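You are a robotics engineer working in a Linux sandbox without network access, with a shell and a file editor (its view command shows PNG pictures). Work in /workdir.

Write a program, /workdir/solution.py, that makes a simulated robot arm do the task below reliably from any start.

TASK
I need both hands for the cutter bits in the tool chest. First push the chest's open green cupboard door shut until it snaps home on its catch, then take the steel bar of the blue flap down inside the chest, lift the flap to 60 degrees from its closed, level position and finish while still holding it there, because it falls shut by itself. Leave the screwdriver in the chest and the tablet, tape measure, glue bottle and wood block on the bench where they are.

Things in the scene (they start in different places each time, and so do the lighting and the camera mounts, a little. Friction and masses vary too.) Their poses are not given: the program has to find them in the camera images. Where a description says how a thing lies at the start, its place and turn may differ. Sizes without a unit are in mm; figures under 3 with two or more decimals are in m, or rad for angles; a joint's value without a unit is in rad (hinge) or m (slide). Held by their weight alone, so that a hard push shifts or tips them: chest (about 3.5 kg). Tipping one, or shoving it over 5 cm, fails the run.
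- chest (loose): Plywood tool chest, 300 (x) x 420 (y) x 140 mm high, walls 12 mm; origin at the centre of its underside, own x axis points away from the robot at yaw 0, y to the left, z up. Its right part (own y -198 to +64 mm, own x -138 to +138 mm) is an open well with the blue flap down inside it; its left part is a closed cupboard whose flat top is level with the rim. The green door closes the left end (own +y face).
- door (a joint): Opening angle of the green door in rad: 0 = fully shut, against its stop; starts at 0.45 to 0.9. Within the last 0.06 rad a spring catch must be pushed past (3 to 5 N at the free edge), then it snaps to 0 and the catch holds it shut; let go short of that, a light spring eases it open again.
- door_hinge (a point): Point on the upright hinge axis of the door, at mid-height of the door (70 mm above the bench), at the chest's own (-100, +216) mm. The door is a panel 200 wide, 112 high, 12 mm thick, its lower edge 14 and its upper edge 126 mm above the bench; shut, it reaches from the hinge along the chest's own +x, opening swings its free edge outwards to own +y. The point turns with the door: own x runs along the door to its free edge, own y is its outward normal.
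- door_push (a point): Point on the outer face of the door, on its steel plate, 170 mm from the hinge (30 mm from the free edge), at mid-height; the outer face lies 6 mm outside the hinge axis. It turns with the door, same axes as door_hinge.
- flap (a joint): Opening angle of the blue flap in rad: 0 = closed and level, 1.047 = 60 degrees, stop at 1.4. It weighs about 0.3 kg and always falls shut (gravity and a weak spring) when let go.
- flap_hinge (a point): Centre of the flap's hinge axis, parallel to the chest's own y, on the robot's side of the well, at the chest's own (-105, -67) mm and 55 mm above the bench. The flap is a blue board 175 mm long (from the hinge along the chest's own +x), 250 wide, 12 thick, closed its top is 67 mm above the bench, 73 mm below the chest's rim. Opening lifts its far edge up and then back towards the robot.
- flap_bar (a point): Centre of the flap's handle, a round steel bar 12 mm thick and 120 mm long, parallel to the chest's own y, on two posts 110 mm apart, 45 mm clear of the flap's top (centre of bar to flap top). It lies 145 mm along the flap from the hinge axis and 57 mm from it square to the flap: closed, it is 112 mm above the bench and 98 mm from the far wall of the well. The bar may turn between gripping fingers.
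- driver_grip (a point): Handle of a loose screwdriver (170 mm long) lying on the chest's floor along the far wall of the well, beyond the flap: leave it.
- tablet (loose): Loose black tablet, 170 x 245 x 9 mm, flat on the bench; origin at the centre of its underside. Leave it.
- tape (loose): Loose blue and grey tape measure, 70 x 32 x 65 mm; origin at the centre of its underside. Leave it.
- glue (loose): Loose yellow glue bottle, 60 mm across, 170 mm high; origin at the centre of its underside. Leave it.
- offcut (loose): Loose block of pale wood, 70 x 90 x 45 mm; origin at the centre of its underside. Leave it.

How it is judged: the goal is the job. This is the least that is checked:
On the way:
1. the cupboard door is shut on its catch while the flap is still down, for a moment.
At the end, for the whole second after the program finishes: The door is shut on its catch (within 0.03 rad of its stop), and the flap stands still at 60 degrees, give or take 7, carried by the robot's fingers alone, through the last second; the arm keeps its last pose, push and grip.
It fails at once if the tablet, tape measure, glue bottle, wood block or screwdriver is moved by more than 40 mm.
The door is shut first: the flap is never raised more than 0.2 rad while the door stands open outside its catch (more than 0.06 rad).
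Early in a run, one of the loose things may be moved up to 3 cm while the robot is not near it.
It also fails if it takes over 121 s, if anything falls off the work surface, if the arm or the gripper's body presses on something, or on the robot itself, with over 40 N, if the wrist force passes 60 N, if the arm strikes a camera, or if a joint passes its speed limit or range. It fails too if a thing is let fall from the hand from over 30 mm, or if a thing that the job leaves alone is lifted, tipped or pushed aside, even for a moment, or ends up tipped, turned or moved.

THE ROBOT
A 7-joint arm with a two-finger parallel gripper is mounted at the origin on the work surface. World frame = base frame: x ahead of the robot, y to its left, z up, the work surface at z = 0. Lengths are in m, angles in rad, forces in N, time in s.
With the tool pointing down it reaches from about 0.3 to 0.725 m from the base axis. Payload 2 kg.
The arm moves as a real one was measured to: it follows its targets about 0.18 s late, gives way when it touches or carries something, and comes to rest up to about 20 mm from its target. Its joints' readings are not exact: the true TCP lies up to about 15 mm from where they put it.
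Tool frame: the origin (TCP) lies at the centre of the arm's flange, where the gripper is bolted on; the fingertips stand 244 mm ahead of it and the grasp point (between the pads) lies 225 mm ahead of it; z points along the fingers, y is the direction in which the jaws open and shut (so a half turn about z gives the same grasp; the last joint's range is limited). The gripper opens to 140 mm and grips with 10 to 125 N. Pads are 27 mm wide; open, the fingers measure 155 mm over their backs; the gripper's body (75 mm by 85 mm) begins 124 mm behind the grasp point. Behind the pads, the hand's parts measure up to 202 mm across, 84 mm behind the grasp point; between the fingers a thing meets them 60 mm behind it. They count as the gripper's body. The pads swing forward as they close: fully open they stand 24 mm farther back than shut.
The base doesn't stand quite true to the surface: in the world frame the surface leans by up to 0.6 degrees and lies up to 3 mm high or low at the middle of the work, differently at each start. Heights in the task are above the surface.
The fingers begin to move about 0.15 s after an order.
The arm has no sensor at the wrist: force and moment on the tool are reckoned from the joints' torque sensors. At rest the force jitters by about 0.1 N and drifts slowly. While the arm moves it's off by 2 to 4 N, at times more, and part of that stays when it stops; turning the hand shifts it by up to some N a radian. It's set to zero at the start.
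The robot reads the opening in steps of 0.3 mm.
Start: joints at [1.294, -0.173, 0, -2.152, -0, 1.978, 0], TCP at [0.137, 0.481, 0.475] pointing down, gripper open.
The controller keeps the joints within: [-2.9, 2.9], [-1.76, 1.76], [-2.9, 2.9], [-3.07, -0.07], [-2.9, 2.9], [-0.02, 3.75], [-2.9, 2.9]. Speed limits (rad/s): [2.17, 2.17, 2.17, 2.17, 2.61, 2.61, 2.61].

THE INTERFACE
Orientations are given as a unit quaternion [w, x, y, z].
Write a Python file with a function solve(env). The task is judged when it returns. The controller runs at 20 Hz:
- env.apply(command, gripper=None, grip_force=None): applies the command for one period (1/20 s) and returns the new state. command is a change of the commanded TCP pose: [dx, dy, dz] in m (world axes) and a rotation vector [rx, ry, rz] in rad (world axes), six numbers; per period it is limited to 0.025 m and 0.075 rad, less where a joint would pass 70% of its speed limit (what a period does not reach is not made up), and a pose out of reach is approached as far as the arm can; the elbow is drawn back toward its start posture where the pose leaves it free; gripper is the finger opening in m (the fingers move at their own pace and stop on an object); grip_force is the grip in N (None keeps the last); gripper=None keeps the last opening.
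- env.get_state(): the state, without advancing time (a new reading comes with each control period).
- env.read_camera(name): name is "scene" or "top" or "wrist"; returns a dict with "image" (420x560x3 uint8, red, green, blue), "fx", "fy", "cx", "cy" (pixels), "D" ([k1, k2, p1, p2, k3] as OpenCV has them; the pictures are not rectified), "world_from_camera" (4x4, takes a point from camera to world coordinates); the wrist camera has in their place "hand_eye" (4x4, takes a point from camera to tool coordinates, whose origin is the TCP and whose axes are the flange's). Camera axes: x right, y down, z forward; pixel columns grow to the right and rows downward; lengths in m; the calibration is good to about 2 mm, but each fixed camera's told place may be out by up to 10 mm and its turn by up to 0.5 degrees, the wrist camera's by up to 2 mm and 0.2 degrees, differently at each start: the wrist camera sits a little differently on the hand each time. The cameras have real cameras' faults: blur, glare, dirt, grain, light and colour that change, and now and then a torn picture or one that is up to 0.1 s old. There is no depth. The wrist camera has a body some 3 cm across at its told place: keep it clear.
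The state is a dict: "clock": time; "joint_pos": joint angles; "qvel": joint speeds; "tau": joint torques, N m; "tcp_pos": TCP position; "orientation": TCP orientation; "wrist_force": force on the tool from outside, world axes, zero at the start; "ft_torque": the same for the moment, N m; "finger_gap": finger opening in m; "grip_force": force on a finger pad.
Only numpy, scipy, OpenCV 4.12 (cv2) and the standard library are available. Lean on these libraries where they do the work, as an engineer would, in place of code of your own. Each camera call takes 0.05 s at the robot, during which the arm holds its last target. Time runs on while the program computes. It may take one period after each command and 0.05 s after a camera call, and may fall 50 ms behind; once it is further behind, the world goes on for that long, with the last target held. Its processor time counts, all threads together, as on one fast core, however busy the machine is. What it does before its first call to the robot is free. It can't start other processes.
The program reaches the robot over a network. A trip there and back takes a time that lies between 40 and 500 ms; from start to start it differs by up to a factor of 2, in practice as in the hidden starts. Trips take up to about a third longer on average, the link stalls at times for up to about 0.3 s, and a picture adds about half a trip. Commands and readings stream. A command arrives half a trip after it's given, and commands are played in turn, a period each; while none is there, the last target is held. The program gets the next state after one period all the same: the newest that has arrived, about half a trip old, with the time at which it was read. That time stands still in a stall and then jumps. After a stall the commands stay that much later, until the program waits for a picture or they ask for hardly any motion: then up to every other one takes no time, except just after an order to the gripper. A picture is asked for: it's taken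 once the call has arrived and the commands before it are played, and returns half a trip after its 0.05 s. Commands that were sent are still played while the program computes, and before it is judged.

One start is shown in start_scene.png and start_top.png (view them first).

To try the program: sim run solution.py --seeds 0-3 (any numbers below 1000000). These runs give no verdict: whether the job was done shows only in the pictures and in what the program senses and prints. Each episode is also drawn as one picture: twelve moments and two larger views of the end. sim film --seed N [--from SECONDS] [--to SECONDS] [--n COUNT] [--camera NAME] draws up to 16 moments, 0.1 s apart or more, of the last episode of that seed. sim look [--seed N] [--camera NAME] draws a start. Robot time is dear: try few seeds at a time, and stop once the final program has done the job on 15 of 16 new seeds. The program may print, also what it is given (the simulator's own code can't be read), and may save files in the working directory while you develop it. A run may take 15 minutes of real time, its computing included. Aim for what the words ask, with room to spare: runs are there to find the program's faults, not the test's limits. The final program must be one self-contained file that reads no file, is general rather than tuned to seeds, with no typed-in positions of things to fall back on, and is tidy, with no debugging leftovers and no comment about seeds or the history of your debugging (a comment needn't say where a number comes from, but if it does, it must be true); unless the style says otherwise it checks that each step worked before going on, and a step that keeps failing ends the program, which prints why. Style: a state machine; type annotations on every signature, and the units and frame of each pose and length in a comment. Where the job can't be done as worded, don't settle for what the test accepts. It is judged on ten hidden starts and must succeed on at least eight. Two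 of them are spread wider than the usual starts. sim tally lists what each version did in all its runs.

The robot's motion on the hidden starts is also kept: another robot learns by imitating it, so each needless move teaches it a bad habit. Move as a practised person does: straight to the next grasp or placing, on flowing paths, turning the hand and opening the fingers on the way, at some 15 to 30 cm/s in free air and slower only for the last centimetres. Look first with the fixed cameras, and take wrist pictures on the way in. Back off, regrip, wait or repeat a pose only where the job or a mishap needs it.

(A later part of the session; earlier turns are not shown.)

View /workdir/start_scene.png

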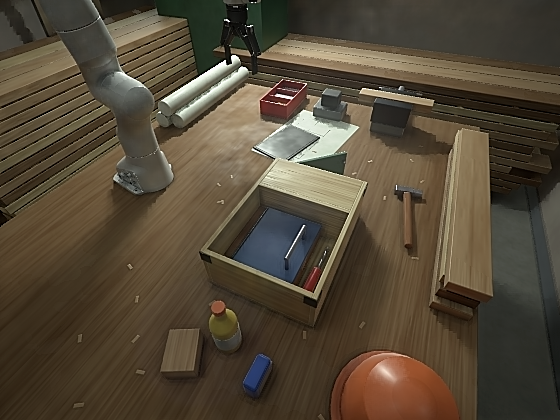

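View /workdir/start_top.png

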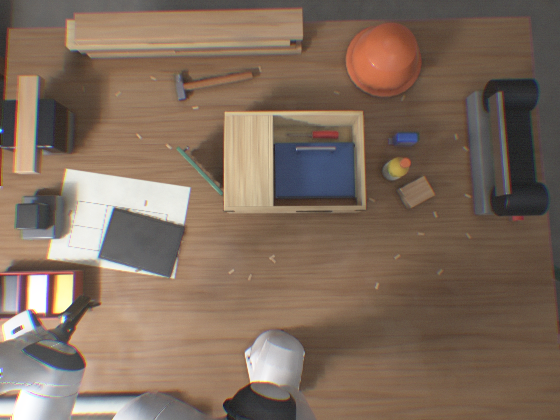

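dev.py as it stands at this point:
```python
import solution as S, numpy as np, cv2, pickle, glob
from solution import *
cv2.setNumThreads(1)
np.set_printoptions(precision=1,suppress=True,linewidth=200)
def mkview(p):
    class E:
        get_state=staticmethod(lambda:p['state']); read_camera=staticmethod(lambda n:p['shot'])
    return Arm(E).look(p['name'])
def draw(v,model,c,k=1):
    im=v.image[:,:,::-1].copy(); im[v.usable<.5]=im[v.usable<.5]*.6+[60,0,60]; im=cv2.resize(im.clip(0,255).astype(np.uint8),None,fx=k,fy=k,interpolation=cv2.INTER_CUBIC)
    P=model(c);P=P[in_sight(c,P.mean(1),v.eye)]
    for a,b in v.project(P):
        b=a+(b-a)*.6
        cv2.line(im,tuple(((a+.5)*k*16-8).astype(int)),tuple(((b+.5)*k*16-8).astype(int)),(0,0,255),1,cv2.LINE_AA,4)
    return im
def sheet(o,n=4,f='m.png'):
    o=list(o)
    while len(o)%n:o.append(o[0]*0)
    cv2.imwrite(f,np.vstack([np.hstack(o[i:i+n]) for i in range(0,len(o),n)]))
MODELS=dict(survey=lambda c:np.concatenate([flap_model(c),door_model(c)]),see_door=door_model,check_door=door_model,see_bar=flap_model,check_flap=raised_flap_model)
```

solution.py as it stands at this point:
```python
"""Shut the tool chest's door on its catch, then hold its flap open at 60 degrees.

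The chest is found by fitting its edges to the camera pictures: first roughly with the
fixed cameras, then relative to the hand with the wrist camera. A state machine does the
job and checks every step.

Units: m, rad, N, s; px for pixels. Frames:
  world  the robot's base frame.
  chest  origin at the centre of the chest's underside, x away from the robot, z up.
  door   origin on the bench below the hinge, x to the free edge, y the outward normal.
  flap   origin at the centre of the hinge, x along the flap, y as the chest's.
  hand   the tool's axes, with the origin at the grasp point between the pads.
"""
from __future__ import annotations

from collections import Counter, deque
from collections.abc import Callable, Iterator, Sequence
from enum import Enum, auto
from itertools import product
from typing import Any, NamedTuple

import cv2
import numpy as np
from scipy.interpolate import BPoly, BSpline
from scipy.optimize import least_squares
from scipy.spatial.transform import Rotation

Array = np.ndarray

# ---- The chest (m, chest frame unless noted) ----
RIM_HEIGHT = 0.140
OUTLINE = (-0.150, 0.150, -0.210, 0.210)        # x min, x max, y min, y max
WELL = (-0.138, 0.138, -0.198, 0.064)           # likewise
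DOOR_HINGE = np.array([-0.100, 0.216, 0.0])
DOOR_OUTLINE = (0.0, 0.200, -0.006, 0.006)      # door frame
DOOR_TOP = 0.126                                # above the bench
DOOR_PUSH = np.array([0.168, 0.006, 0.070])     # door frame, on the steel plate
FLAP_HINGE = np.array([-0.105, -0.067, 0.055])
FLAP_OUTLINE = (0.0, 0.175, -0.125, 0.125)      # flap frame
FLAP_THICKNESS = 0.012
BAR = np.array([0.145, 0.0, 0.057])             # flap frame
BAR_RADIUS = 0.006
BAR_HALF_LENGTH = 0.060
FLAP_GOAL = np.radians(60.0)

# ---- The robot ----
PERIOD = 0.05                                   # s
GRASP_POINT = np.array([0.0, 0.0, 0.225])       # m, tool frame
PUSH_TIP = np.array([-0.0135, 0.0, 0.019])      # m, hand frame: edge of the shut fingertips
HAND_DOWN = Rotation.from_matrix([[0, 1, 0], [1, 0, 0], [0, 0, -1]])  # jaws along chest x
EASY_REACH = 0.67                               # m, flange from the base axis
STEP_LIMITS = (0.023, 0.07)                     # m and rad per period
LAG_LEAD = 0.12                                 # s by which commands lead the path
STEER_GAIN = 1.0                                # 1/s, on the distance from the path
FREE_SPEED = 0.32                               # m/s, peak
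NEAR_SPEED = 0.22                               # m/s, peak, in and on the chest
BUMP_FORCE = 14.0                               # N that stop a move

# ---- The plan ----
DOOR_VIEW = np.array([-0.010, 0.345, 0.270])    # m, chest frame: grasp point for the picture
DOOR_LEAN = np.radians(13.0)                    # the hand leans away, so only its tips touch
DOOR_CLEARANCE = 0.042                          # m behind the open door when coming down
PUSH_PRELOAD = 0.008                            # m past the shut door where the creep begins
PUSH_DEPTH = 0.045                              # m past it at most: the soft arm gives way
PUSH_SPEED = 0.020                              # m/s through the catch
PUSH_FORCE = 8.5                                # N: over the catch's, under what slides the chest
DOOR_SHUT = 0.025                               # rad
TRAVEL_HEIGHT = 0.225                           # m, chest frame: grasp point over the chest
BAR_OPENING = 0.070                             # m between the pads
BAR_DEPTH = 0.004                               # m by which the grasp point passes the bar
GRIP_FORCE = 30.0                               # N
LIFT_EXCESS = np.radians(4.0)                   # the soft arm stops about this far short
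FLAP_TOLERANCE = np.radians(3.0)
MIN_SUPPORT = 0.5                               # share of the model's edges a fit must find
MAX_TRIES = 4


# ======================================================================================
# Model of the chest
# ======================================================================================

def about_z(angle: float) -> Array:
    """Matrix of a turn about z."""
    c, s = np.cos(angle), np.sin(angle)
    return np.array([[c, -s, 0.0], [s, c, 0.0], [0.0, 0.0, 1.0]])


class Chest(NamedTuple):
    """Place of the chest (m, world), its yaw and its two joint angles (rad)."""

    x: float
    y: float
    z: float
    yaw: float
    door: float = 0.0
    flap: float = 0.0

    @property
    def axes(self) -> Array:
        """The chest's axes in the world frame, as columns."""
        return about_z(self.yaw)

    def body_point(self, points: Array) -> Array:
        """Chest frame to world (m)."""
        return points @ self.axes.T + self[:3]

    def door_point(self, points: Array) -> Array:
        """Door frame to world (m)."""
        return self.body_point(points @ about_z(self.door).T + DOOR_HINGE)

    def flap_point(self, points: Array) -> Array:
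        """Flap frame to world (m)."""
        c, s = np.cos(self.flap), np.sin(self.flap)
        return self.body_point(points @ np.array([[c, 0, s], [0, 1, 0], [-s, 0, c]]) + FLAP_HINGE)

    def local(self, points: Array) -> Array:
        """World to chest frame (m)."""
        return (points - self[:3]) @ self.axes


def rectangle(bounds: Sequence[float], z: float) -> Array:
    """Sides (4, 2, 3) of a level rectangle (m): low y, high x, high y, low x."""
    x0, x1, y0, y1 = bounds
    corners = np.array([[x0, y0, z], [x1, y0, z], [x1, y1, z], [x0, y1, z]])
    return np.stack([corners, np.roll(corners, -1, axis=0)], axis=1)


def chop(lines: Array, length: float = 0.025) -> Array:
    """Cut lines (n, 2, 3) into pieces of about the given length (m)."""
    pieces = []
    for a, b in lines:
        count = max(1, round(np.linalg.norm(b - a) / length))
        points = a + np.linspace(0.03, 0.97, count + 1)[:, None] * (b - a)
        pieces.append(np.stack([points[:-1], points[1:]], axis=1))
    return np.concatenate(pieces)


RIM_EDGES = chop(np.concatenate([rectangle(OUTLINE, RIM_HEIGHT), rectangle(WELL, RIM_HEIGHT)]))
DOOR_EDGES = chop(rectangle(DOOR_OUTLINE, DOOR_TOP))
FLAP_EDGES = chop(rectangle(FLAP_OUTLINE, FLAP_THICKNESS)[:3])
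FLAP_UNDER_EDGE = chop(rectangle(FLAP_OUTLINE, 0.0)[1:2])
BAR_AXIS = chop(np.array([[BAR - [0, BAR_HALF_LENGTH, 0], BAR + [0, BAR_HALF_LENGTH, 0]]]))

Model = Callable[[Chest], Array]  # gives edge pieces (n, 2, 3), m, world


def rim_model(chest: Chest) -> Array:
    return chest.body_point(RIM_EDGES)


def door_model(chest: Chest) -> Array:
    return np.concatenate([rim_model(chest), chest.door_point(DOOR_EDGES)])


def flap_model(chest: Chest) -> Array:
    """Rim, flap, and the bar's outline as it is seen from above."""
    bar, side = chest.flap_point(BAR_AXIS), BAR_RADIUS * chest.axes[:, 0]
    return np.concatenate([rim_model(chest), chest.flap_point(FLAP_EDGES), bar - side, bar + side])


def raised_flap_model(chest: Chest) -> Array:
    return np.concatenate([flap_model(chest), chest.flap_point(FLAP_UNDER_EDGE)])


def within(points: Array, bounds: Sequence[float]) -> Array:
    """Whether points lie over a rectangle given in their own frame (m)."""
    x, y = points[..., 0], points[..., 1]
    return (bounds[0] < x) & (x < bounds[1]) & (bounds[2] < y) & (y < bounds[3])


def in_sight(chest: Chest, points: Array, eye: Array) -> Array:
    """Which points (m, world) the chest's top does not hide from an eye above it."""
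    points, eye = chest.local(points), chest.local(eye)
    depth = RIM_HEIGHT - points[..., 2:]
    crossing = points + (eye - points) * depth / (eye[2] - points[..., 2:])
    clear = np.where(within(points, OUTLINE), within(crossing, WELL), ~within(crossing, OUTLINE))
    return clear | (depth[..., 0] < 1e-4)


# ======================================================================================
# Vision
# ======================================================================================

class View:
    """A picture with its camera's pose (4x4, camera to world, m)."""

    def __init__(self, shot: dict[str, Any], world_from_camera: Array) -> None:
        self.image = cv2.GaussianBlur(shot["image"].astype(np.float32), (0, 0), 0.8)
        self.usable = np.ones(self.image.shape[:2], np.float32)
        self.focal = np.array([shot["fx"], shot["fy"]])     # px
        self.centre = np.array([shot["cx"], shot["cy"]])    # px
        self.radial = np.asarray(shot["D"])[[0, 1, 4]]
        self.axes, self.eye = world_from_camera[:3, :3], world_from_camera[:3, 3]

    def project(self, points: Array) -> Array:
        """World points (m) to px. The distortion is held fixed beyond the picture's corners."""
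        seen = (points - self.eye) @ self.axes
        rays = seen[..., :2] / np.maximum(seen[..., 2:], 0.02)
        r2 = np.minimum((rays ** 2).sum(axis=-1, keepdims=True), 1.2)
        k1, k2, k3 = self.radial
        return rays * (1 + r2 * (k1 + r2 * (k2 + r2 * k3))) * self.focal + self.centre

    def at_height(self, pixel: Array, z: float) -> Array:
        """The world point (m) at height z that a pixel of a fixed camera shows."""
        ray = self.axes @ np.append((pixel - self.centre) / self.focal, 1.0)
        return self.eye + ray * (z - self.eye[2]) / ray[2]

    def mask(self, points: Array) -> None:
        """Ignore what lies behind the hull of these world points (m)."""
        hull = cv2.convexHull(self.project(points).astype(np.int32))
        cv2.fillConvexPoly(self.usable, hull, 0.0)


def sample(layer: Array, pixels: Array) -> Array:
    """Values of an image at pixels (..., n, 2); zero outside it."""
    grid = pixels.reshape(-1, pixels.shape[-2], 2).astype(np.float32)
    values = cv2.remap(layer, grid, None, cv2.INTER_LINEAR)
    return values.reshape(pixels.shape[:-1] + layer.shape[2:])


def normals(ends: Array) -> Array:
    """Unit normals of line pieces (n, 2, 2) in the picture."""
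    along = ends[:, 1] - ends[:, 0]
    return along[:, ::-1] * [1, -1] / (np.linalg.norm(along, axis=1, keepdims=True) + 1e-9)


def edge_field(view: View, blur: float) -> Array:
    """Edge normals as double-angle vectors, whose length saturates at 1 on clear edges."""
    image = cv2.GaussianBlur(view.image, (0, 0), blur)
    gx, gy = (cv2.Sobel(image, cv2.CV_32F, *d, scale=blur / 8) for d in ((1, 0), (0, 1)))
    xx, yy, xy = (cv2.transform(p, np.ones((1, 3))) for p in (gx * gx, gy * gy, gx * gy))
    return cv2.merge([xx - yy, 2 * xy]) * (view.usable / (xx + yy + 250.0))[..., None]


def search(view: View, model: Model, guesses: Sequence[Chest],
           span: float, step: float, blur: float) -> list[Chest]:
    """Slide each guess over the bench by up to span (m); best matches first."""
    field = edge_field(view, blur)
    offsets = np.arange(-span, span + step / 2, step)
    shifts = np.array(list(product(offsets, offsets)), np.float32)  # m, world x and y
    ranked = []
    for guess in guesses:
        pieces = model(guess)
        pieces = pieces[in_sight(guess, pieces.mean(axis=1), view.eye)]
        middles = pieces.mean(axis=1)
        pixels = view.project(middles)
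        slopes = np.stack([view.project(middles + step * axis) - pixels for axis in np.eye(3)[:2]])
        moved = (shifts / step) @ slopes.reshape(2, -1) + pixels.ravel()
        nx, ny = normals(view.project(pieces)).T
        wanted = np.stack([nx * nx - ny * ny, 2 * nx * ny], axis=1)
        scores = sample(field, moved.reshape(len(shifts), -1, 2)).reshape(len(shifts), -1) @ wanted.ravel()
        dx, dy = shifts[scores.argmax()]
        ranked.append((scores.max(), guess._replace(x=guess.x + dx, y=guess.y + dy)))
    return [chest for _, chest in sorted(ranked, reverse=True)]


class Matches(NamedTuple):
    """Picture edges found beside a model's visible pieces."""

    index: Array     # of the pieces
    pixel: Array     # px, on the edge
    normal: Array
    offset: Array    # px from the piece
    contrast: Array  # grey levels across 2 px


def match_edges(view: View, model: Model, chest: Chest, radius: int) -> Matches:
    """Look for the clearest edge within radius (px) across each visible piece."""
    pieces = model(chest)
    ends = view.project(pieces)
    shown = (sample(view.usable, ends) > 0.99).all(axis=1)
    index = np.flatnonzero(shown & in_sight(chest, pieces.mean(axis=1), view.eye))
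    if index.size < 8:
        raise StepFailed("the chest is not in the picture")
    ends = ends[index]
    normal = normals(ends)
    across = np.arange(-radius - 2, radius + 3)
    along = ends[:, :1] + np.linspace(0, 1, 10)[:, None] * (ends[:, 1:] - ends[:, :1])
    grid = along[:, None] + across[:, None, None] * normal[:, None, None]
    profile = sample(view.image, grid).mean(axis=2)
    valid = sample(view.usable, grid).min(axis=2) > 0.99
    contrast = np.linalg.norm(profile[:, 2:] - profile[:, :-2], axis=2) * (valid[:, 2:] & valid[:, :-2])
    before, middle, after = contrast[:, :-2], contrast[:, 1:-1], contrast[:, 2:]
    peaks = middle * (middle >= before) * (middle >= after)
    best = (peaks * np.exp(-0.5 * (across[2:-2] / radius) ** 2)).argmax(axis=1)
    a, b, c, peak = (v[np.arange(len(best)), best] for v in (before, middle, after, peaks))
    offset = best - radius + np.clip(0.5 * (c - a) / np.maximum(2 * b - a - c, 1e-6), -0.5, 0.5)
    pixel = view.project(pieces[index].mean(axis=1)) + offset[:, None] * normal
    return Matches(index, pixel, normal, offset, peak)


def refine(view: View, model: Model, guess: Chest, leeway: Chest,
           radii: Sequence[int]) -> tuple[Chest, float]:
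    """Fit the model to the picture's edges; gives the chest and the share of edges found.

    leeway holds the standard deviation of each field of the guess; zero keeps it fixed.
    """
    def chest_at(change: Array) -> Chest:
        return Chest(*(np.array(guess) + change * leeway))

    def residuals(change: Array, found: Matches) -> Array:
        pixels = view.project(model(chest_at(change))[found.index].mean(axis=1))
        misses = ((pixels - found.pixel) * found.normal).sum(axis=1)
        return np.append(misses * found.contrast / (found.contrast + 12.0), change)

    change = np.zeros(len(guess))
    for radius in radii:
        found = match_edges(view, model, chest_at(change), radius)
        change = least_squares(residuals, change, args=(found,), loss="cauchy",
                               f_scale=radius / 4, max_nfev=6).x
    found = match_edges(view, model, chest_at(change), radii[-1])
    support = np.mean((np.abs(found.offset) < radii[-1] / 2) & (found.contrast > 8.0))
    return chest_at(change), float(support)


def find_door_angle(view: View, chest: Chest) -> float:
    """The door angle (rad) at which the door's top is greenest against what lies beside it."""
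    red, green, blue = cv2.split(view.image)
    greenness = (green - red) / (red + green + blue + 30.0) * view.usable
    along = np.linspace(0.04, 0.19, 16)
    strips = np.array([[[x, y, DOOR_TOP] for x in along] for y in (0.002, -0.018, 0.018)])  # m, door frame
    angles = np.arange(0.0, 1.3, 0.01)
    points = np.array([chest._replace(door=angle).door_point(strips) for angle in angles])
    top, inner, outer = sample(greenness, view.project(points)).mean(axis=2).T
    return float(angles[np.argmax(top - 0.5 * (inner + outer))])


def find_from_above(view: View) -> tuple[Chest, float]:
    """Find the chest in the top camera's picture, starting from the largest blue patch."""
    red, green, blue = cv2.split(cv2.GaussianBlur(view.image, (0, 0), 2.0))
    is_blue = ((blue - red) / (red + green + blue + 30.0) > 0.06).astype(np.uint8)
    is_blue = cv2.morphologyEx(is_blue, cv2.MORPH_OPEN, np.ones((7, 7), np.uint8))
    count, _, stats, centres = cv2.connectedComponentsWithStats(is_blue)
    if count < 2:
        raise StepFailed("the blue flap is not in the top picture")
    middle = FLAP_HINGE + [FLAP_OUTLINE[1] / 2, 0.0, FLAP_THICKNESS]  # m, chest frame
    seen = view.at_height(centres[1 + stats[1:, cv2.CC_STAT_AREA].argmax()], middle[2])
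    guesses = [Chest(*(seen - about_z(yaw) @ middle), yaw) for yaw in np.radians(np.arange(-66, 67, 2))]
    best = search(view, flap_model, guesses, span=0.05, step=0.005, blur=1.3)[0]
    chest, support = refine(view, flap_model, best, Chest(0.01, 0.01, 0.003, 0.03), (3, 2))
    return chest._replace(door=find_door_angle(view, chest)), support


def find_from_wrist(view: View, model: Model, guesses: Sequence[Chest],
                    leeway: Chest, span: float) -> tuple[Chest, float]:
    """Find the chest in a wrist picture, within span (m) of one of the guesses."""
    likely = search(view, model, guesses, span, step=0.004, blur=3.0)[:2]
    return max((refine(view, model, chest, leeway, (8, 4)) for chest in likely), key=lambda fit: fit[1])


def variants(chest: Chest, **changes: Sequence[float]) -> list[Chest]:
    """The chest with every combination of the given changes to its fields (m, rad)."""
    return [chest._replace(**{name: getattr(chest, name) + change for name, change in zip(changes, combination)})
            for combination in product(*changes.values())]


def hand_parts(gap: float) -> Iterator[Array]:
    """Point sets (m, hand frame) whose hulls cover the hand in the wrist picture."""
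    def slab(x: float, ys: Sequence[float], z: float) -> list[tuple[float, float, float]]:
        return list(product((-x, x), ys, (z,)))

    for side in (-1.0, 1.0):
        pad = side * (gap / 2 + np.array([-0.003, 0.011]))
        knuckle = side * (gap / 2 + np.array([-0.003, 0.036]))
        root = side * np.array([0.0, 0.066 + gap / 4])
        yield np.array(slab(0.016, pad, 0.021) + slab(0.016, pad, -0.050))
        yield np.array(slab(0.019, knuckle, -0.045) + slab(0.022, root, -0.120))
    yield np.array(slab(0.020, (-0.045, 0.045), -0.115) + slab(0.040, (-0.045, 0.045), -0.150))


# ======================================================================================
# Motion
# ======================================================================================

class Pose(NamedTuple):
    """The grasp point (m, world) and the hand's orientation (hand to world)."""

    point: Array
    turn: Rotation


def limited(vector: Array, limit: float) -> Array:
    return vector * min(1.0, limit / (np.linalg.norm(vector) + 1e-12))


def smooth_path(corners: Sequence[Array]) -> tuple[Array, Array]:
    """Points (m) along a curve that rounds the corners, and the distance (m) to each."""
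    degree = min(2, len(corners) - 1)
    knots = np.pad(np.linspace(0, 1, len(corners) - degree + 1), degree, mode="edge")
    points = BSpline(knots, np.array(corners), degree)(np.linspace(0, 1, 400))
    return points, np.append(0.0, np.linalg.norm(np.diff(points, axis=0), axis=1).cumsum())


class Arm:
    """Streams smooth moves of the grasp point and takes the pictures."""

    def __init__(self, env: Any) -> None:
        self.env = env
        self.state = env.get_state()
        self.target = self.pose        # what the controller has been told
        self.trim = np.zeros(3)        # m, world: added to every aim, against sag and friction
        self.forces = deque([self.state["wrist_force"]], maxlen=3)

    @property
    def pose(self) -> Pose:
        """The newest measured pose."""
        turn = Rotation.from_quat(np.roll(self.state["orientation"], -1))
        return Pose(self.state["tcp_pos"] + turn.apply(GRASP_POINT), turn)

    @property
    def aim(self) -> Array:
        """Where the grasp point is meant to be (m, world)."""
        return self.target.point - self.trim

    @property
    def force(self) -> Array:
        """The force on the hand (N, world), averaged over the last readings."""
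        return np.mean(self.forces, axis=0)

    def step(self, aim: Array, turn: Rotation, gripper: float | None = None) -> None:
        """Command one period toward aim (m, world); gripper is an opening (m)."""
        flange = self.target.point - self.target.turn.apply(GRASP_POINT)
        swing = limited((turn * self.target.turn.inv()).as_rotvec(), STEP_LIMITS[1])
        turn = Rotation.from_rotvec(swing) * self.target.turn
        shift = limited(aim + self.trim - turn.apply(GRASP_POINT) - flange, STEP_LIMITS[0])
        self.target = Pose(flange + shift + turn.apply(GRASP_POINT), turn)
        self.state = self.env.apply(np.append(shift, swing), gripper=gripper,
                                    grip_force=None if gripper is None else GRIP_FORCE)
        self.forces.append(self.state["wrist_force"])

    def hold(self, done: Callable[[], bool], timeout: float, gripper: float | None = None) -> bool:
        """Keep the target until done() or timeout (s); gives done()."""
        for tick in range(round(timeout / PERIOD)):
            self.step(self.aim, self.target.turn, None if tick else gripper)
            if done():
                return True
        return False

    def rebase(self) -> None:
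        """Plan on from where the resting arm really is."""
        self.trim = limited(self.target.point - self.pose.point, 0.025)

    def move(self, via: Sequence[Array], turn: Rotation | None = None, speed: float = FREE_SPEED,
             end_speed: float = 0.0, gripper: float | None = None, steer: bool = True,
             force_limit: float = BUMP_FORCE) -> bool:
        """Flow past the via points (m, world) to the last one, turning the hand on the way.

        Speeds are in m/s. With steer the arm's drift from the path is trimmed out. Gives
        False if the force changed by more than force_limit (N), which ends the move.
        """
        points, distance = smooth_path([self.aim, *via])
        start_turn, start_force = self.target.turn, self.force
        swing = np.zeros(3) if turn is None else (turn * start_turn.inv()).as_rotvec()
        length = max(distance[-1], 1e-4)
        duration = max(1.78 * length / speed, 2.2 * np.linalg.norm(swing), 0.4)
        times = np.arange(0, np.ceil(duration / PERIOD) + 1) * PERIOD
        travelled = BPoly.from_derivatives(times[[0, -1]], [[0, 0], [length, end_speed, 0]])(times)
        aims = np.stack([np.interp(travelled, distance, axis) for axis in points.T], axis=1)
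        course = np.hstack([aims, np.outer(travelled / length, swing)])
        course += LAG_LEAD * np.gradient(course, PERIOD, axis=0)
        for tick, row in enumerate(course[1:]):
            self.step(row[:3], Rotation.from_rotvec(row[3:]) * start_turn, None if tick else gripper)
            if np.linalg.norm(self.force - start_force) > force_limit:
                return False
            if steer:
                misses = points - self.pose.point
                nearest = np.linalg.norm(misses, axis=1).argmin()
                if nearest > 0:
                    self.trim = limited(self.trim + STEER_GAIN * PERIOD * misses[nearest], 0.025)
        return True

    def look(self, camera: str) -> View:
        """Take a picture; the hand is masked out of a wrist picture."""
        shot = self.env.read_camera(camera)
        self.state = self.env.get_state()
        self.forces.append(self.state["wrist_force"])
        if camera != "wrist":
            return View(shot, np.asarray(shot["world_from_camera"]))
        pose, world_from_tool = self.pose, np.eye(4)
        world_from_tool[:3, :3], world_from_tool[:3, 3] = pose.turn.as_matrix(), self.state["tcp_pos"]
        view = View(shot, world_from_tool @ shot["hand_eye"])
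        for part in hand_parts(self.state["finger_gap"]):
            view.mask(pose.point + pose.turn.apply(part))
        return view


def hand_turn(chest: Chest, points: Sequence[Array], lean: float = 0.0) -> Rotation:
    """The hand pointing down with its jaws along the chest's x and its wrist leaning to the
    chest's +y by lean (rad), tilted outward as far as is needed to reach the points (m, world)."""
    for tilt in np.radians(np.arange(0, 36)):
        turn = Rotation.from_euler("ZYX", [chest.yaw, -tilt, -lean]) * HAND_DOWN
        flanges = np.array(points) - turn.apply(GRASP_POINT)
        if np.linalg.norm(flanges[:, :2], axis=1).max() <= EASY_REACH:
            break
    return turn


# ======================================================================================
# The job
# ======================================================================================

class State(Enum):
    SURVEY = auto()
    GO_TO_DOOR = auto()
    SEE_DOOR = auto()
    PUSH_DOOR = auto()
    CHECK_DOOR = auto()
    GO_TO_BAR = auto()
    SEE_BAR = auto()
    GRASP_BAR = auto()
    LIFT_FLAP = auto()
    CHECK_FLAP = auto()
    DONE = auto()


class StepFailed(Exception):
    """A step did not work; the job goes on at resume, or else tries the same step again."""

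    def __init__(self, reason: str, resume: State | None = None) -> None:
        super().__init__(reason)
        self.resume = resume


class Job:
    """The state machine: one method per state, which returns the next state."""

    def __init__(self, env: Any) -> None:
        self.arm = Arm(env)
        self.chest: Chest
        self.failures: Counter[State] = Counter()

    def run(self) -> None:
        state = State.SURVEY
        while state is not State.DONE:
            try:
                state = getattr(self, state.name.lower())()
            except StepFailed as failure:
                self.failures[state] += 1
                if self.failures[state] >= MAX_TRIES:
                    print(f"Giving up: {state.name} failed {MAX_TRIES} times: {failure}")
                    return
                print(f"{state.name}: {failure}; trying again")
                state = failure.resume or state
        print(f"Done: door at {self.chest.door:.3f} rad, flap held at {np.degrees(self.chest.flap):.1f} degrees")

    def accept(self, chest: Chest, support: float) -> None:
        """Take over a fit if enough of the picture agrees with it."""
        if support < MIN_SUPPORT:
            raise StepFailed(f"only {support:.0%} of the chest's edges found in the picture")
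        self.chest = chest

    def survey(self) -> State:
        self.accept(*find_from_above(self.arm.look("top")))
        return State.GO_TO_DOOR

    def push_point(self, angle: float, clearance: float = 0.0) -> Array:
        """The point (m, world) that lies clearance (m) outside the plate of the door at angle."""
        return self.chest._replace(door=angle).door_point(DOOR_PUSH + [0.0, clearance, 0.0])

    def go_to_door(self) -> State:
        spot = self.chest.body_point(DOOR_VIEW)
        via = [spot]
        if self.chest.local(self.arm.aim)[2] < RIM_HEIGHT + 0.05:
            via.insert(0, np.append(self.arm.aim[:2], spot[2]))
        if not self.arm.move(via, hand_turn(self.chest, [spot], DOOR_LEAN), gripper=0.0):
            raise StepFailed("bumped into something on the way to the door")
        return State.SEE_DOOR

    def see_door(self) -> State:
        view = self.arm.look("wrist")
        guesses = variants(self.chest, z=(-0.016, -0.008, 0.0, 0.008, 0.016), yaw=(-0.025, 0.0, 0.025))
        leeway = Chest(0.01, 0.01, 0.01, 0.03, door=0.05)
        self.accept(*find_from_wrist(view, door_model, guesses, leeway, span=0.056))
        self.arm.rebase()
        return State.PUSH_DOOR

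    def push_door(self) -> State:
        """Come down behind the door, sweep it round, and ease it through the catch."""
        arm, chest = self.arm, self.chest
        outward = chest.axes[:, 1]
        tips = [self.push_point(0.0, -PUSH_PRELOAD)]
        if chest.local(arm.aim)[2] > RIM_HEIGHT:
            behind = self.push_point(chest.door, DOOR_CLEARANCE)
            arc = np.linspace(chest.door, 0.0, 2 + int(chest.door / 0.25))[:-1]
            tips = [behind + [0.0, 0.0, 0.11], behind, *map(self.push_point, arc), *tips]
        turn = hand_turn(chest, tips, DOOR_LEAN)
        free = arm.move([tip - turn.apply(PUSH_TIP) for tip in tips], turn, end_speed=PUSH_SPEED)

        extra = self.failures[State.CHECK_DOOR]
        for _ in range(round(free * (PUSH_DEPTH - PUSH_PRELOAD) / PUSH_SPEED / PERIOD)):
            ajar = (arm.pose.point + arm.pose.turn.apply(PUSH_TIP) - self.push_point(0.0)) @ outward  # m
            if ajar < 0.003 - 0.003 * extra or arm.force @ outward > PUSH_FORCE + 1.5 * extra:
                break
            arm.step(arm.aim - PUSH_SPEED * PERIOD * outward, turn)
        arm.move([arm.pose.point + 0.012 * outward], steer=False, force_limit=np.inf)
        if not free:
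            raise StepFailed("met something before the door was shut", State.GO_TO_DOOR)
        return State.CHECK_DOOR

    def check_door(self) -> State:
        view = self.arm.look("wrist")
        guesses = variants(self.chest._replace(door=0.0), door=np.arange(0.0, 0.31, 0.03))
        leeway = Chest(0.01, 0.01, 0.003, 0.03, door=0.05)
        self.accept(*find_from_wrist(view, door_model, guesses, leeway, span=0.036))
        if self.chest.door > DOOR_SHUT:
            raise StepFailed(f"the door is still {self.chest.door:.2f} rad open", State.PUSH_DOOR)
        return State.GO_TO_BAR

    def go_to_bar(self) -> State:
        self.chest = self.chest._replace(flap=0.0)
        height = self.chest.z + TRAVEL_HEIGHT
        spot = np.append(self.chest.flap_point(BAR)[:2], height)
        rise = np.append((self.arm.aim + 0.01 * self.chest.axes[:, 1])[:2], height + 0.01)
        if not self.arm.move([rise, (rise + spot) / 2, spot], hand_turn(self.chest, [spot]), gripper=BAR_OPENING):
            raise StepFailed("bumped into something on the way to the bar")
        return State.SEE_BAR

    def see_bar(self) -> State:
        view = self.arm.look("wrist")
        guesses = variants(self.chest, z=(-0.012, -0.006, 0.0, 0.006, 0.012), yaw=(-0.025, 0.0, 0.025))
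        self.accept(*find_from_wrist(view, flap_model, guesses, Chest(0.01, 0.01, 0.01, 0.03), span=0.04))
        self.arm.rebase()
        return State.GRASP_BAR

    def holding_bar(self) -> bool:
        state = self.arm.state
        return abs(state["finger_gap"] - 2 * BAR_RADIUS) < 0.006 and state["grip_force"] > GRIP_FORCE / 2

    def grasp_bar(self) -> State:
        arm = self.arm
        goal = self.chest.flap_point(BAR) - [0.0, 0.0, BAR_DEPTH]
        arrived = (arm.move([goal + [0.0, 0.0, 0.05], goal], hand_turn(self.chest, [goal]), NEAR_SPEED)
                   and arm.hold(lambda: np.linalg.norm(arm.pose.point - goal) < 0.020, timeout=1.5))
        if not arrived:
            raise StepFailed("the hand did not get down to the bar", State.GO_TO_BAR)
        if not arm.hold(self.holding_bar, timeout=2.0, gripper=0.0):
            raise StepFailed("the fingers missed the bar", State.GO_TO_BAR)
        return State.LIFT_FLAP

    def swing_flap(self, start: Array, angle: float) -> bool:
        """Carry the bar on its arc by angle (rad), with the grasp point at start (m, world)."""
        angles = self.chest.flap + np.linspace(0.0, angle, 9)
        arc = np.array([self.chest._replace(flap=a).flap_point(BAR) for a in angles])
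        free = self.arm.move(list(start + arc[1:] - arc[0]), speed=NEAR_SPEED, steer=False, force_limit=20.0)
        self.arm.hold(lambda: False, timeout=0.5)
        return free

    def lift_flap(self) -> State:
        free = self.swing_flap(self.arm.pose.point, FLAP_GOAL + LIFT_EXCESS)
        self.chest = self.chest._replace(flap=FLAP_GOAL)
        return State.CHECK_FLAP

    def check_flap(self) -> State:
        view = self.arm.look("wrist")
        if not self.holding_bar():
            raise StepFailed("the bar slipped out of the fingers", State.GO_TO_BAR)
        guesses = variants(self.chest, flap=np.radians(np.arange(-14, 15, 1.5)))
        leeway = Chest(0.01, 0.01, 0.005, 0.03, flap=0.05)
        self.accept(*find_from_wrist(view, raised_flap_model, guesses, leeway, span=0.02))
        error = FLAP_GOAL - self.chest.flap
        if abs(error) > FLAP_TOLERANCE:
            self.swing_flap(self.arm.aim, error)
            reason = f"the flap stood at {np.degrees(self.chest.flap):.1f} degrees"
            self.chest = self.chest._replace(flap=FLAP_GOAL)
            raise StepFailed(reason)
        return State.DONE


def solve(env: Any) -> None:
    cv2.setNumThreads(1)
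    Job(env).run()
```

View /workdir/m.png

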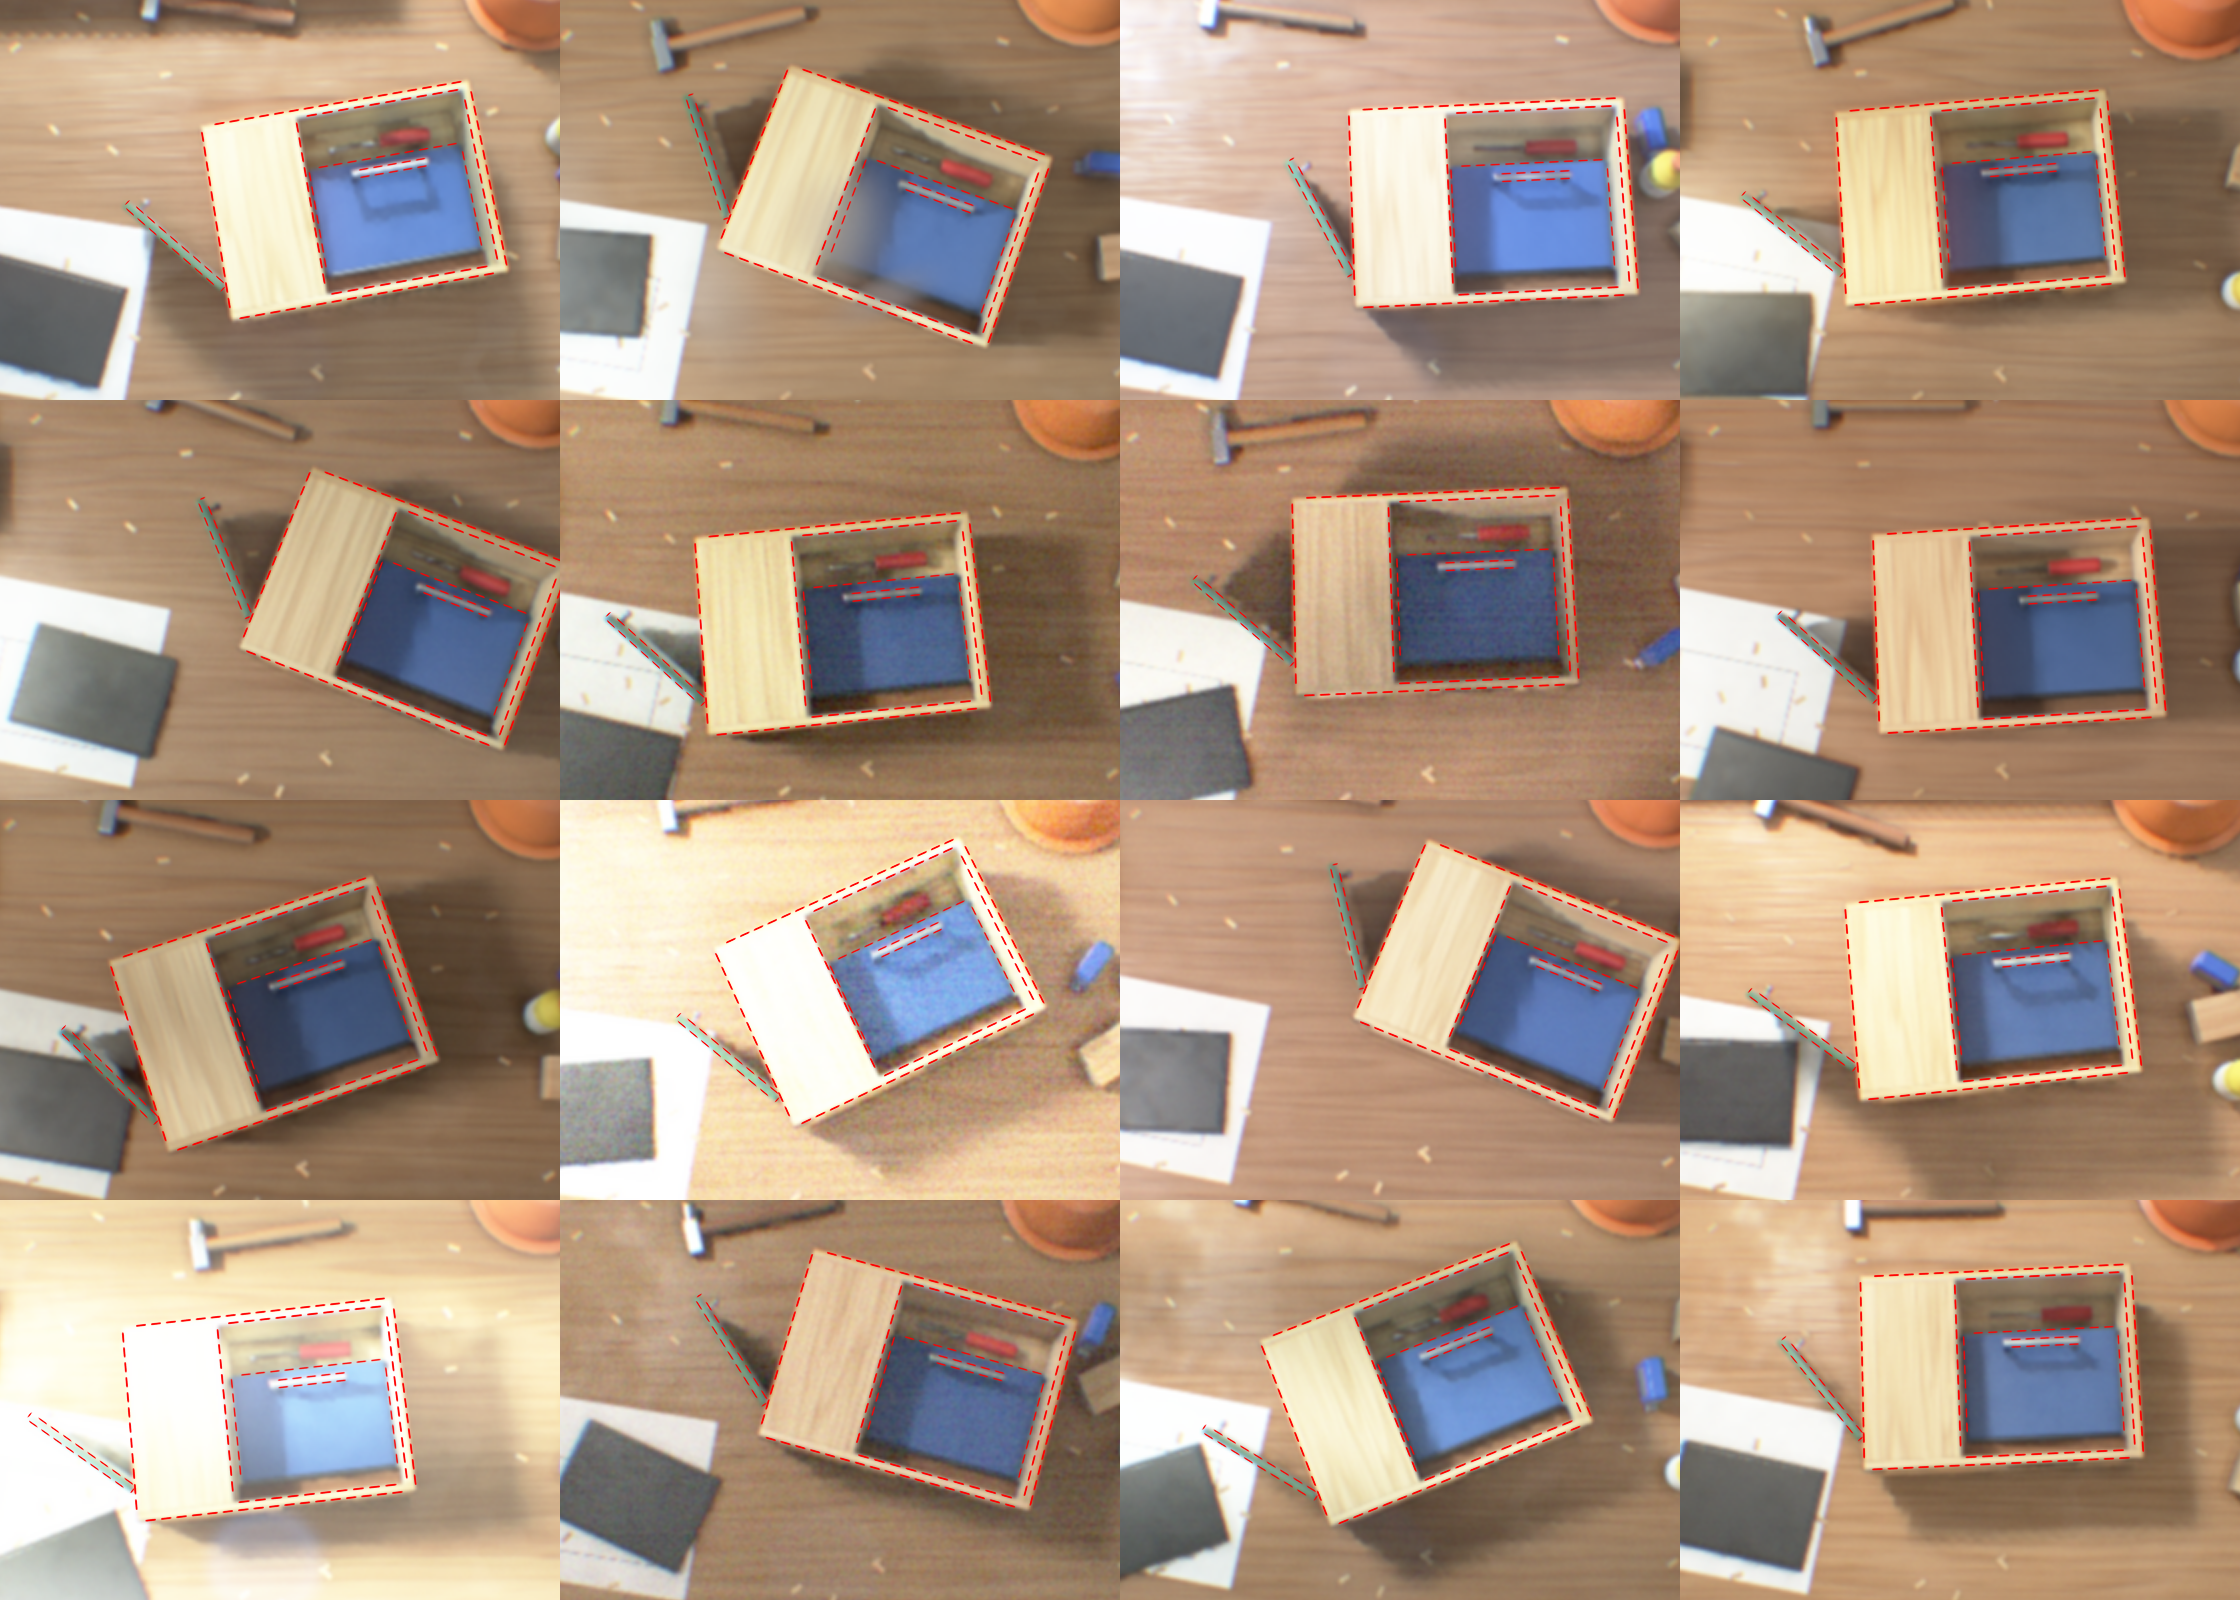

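```bash
cd /workdir; sed -i 's/return chest._replace(door=find_door_angle(view, chest)), support/return chest._replace(z=0.0, door=find_door_angle(view, chest)), support/' solution.py
cat > go.sh <<'E'
cd /workdir; cat solution.py rec.py > dbg.py; sim run dbg.py --seeds $1 | grep -v -e '  printed:'
E
cat > show.py <<'E'
from dev import *
import sys
o=[]
for f in sys.argv[1:]:
    d=pickle.load(open(f,'rb'))
    for p in d['pics']:
        if p['name']=='wrist' and 'fit' in p: o.append(draw(mkview(p),MODELS[p['step']],Chest(*p['fit'])))
sheet(o)
E
cat > trace.py <<'E'
from dev import *
import sys
d=pickle.load(open(sys.argv[1],'rb')); which=sys.argv[2].split(','); n=int(sys.argv[3])
for i,(tag,p,q,trim,s,c) in enumerate(d['log']):
    if tag not in which or i%n: continue
    c=Chest(*c);Rm=Rotation.from_quat(s['orientation'],scalar_first=True)
    g=s['tcp_pos']+Rm.apply(GRASP_POINT)
    print(i,tag,f"{s['clock']:.2f}",'aim',c.local(p-trim)*1e3,'is',c.local(g)*1e3,'trim',trim@c.axes*1e3,'F',s['wrist_force']@c.axes,f"{s['finger_gap']*1e3:.0f} {s['grip_force']:.1f}", f"ajar {c.local(g+Rm.apply(PUSH_TIP))[1]*1e3-222:.1f}" if 'door' in tag else '')
E
mv trace.py tr.py; bash go.sh 0-2
```

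```text
seed 0: ran (21.67 s, 0.54 s of it while the program computed)
  peaks (forces smoothed over 0.04 s; joint_speed as a share of its limit): {'wrist_N': 6.72, 'joint_speed': 0.35}
    survey     t=0.4 [550.2 -26.4   0. ] yaw -20.6 door 0.670 flap 0.0 sup 0.86 cpu 0.30
    see_door   t=4.2 [555.3 -31.1  11.8] yaw -21.0 door 0.677 flap 0.0 sup 0.72 cpu 0.27
    check_door t=8.1 [546.2 -26.9  14.8] yaw -19.7 door -0.012 flap 0.0 sup 0.82 cpu 0.10
    see_bar    t=11.3 [544.2 -36.7   2.9] yaw -20.2 door -0.012 flap 0.0 sup 0.65 cpu 0.20
    check_flap t=15.9 [ 5.552e+02 -4.060e+01  5.000e-01] yaw -20.2 door -0.012 flap 66.4 sup 0.69 cpu 0.20
    CHECK_FLAP: the flap stood at 66.4 degrees; trying again
    check_flap t=17.4 [555.2 -40.7   0.6] yaw -20.3 door -0.012 flap 64.6 sup 0.65 cpu 0.15
    CHECK_FLAP: the flap stood at 64.6 degrees; trying again
    check_flap t=19.0 [555.2 -40.7   1.2] yaw -20.2 door -0.012 flap 61.1 sup 0.71 cpu 0.20
    Done: door at -0.012 rad, flap held at 61.1 degrees
    /workdir/data/r_17666_6249.pkl
seed 1: ran (16.97 s, 0.46 s of it while the program computed)
  peaks (forces smoothed over 0.04 s; joint_speed as a share of its limit): {'wrist_N': 10.65, 'joint_speed': 0.32}
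    survey     t=0.3 [551.8 -46.    0. ] yaw 8.9 door 0.690 flap 0.0 sup 0.90 cpu 0.47
    see_door   t=3.1 [567.3 -69.5   3.8] yaw 8.8 door 0.692 flap 0.0 sup 1.00 cpu 0.27
    check_door t=6.1 [564.9 -65.6   3.3] yaw 9.2 door -0.011 flap 0.0 sup 1.00 cpu 0.11
    see_bar    t=9.0 [560.5 -69.7   2.8] yaw 9.1 door -0.011 flap 0.0 sup 0.96 cpu 0.27
    check_flap t=13.2 [555.2 -69.6  -1.7] yaw 9.3 door -0.011 flap 55.7 sup 0.90 cpu 0.16
    CHECK_FLAP: the flap stood at 55.7 degrees; trying again
    check_flap t=14.7 [555.7 -69.6  -2.7] yaw 9.3 door -0.011 flap 59.3 sup 0.96 cpu 0.16
    Done: door at -0.011 rad, flap held at 59.3 degrees
    /workdir/data/r_17656_6251.pkl
seed 2: ran (17.48 s, 0.4 s of it while the program computed)
  peaks (forces smoothed over 0.04 s; joint_speed as a share of its limit): {'wrist_N': 6.37, 'joint_speed': 0.33}
    survey     t=0.4 [525.1  44.7   0. ] yaw 6.6 door 0.750 flap 0.0 sup 0.87 cpu 0.28
    see_door   t=3.2 [525.3  39.1   6.1] yaw 6.9 door 0.743 flap 0.0 sup 0.91 cpu 0.38
    check_door t=6.8 [540.7  43.9   4.4] yaw 6.8 door -0.017 flap 0.0 sup 0.82 cpu 0.24
    see_bar    t=10.1 [ 5.159e+02  3.450e+01 -5.000e-01] yaw 6.5 door -0.017 flap 0.0 sup 0.81 cpu 0.20
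    check_flap t=14.6 [514.4  35.1  -2.3] yaw 6.6 door -0.017 flap 58.7 sup 0.84 cpu 0.18
    Done: door at -0.017 rad, flap held at 58.7 degrees
    /workdir/data/r_17658_6252.pkl
seed 0 drawn, picture: /workdir/pics/film_20_0.png
seed 1 drawn, picture: /workdir/pics/film_20_1.png
seed 2 drawn, picture: /workdir/pics/film_20_2.png
3 run
```

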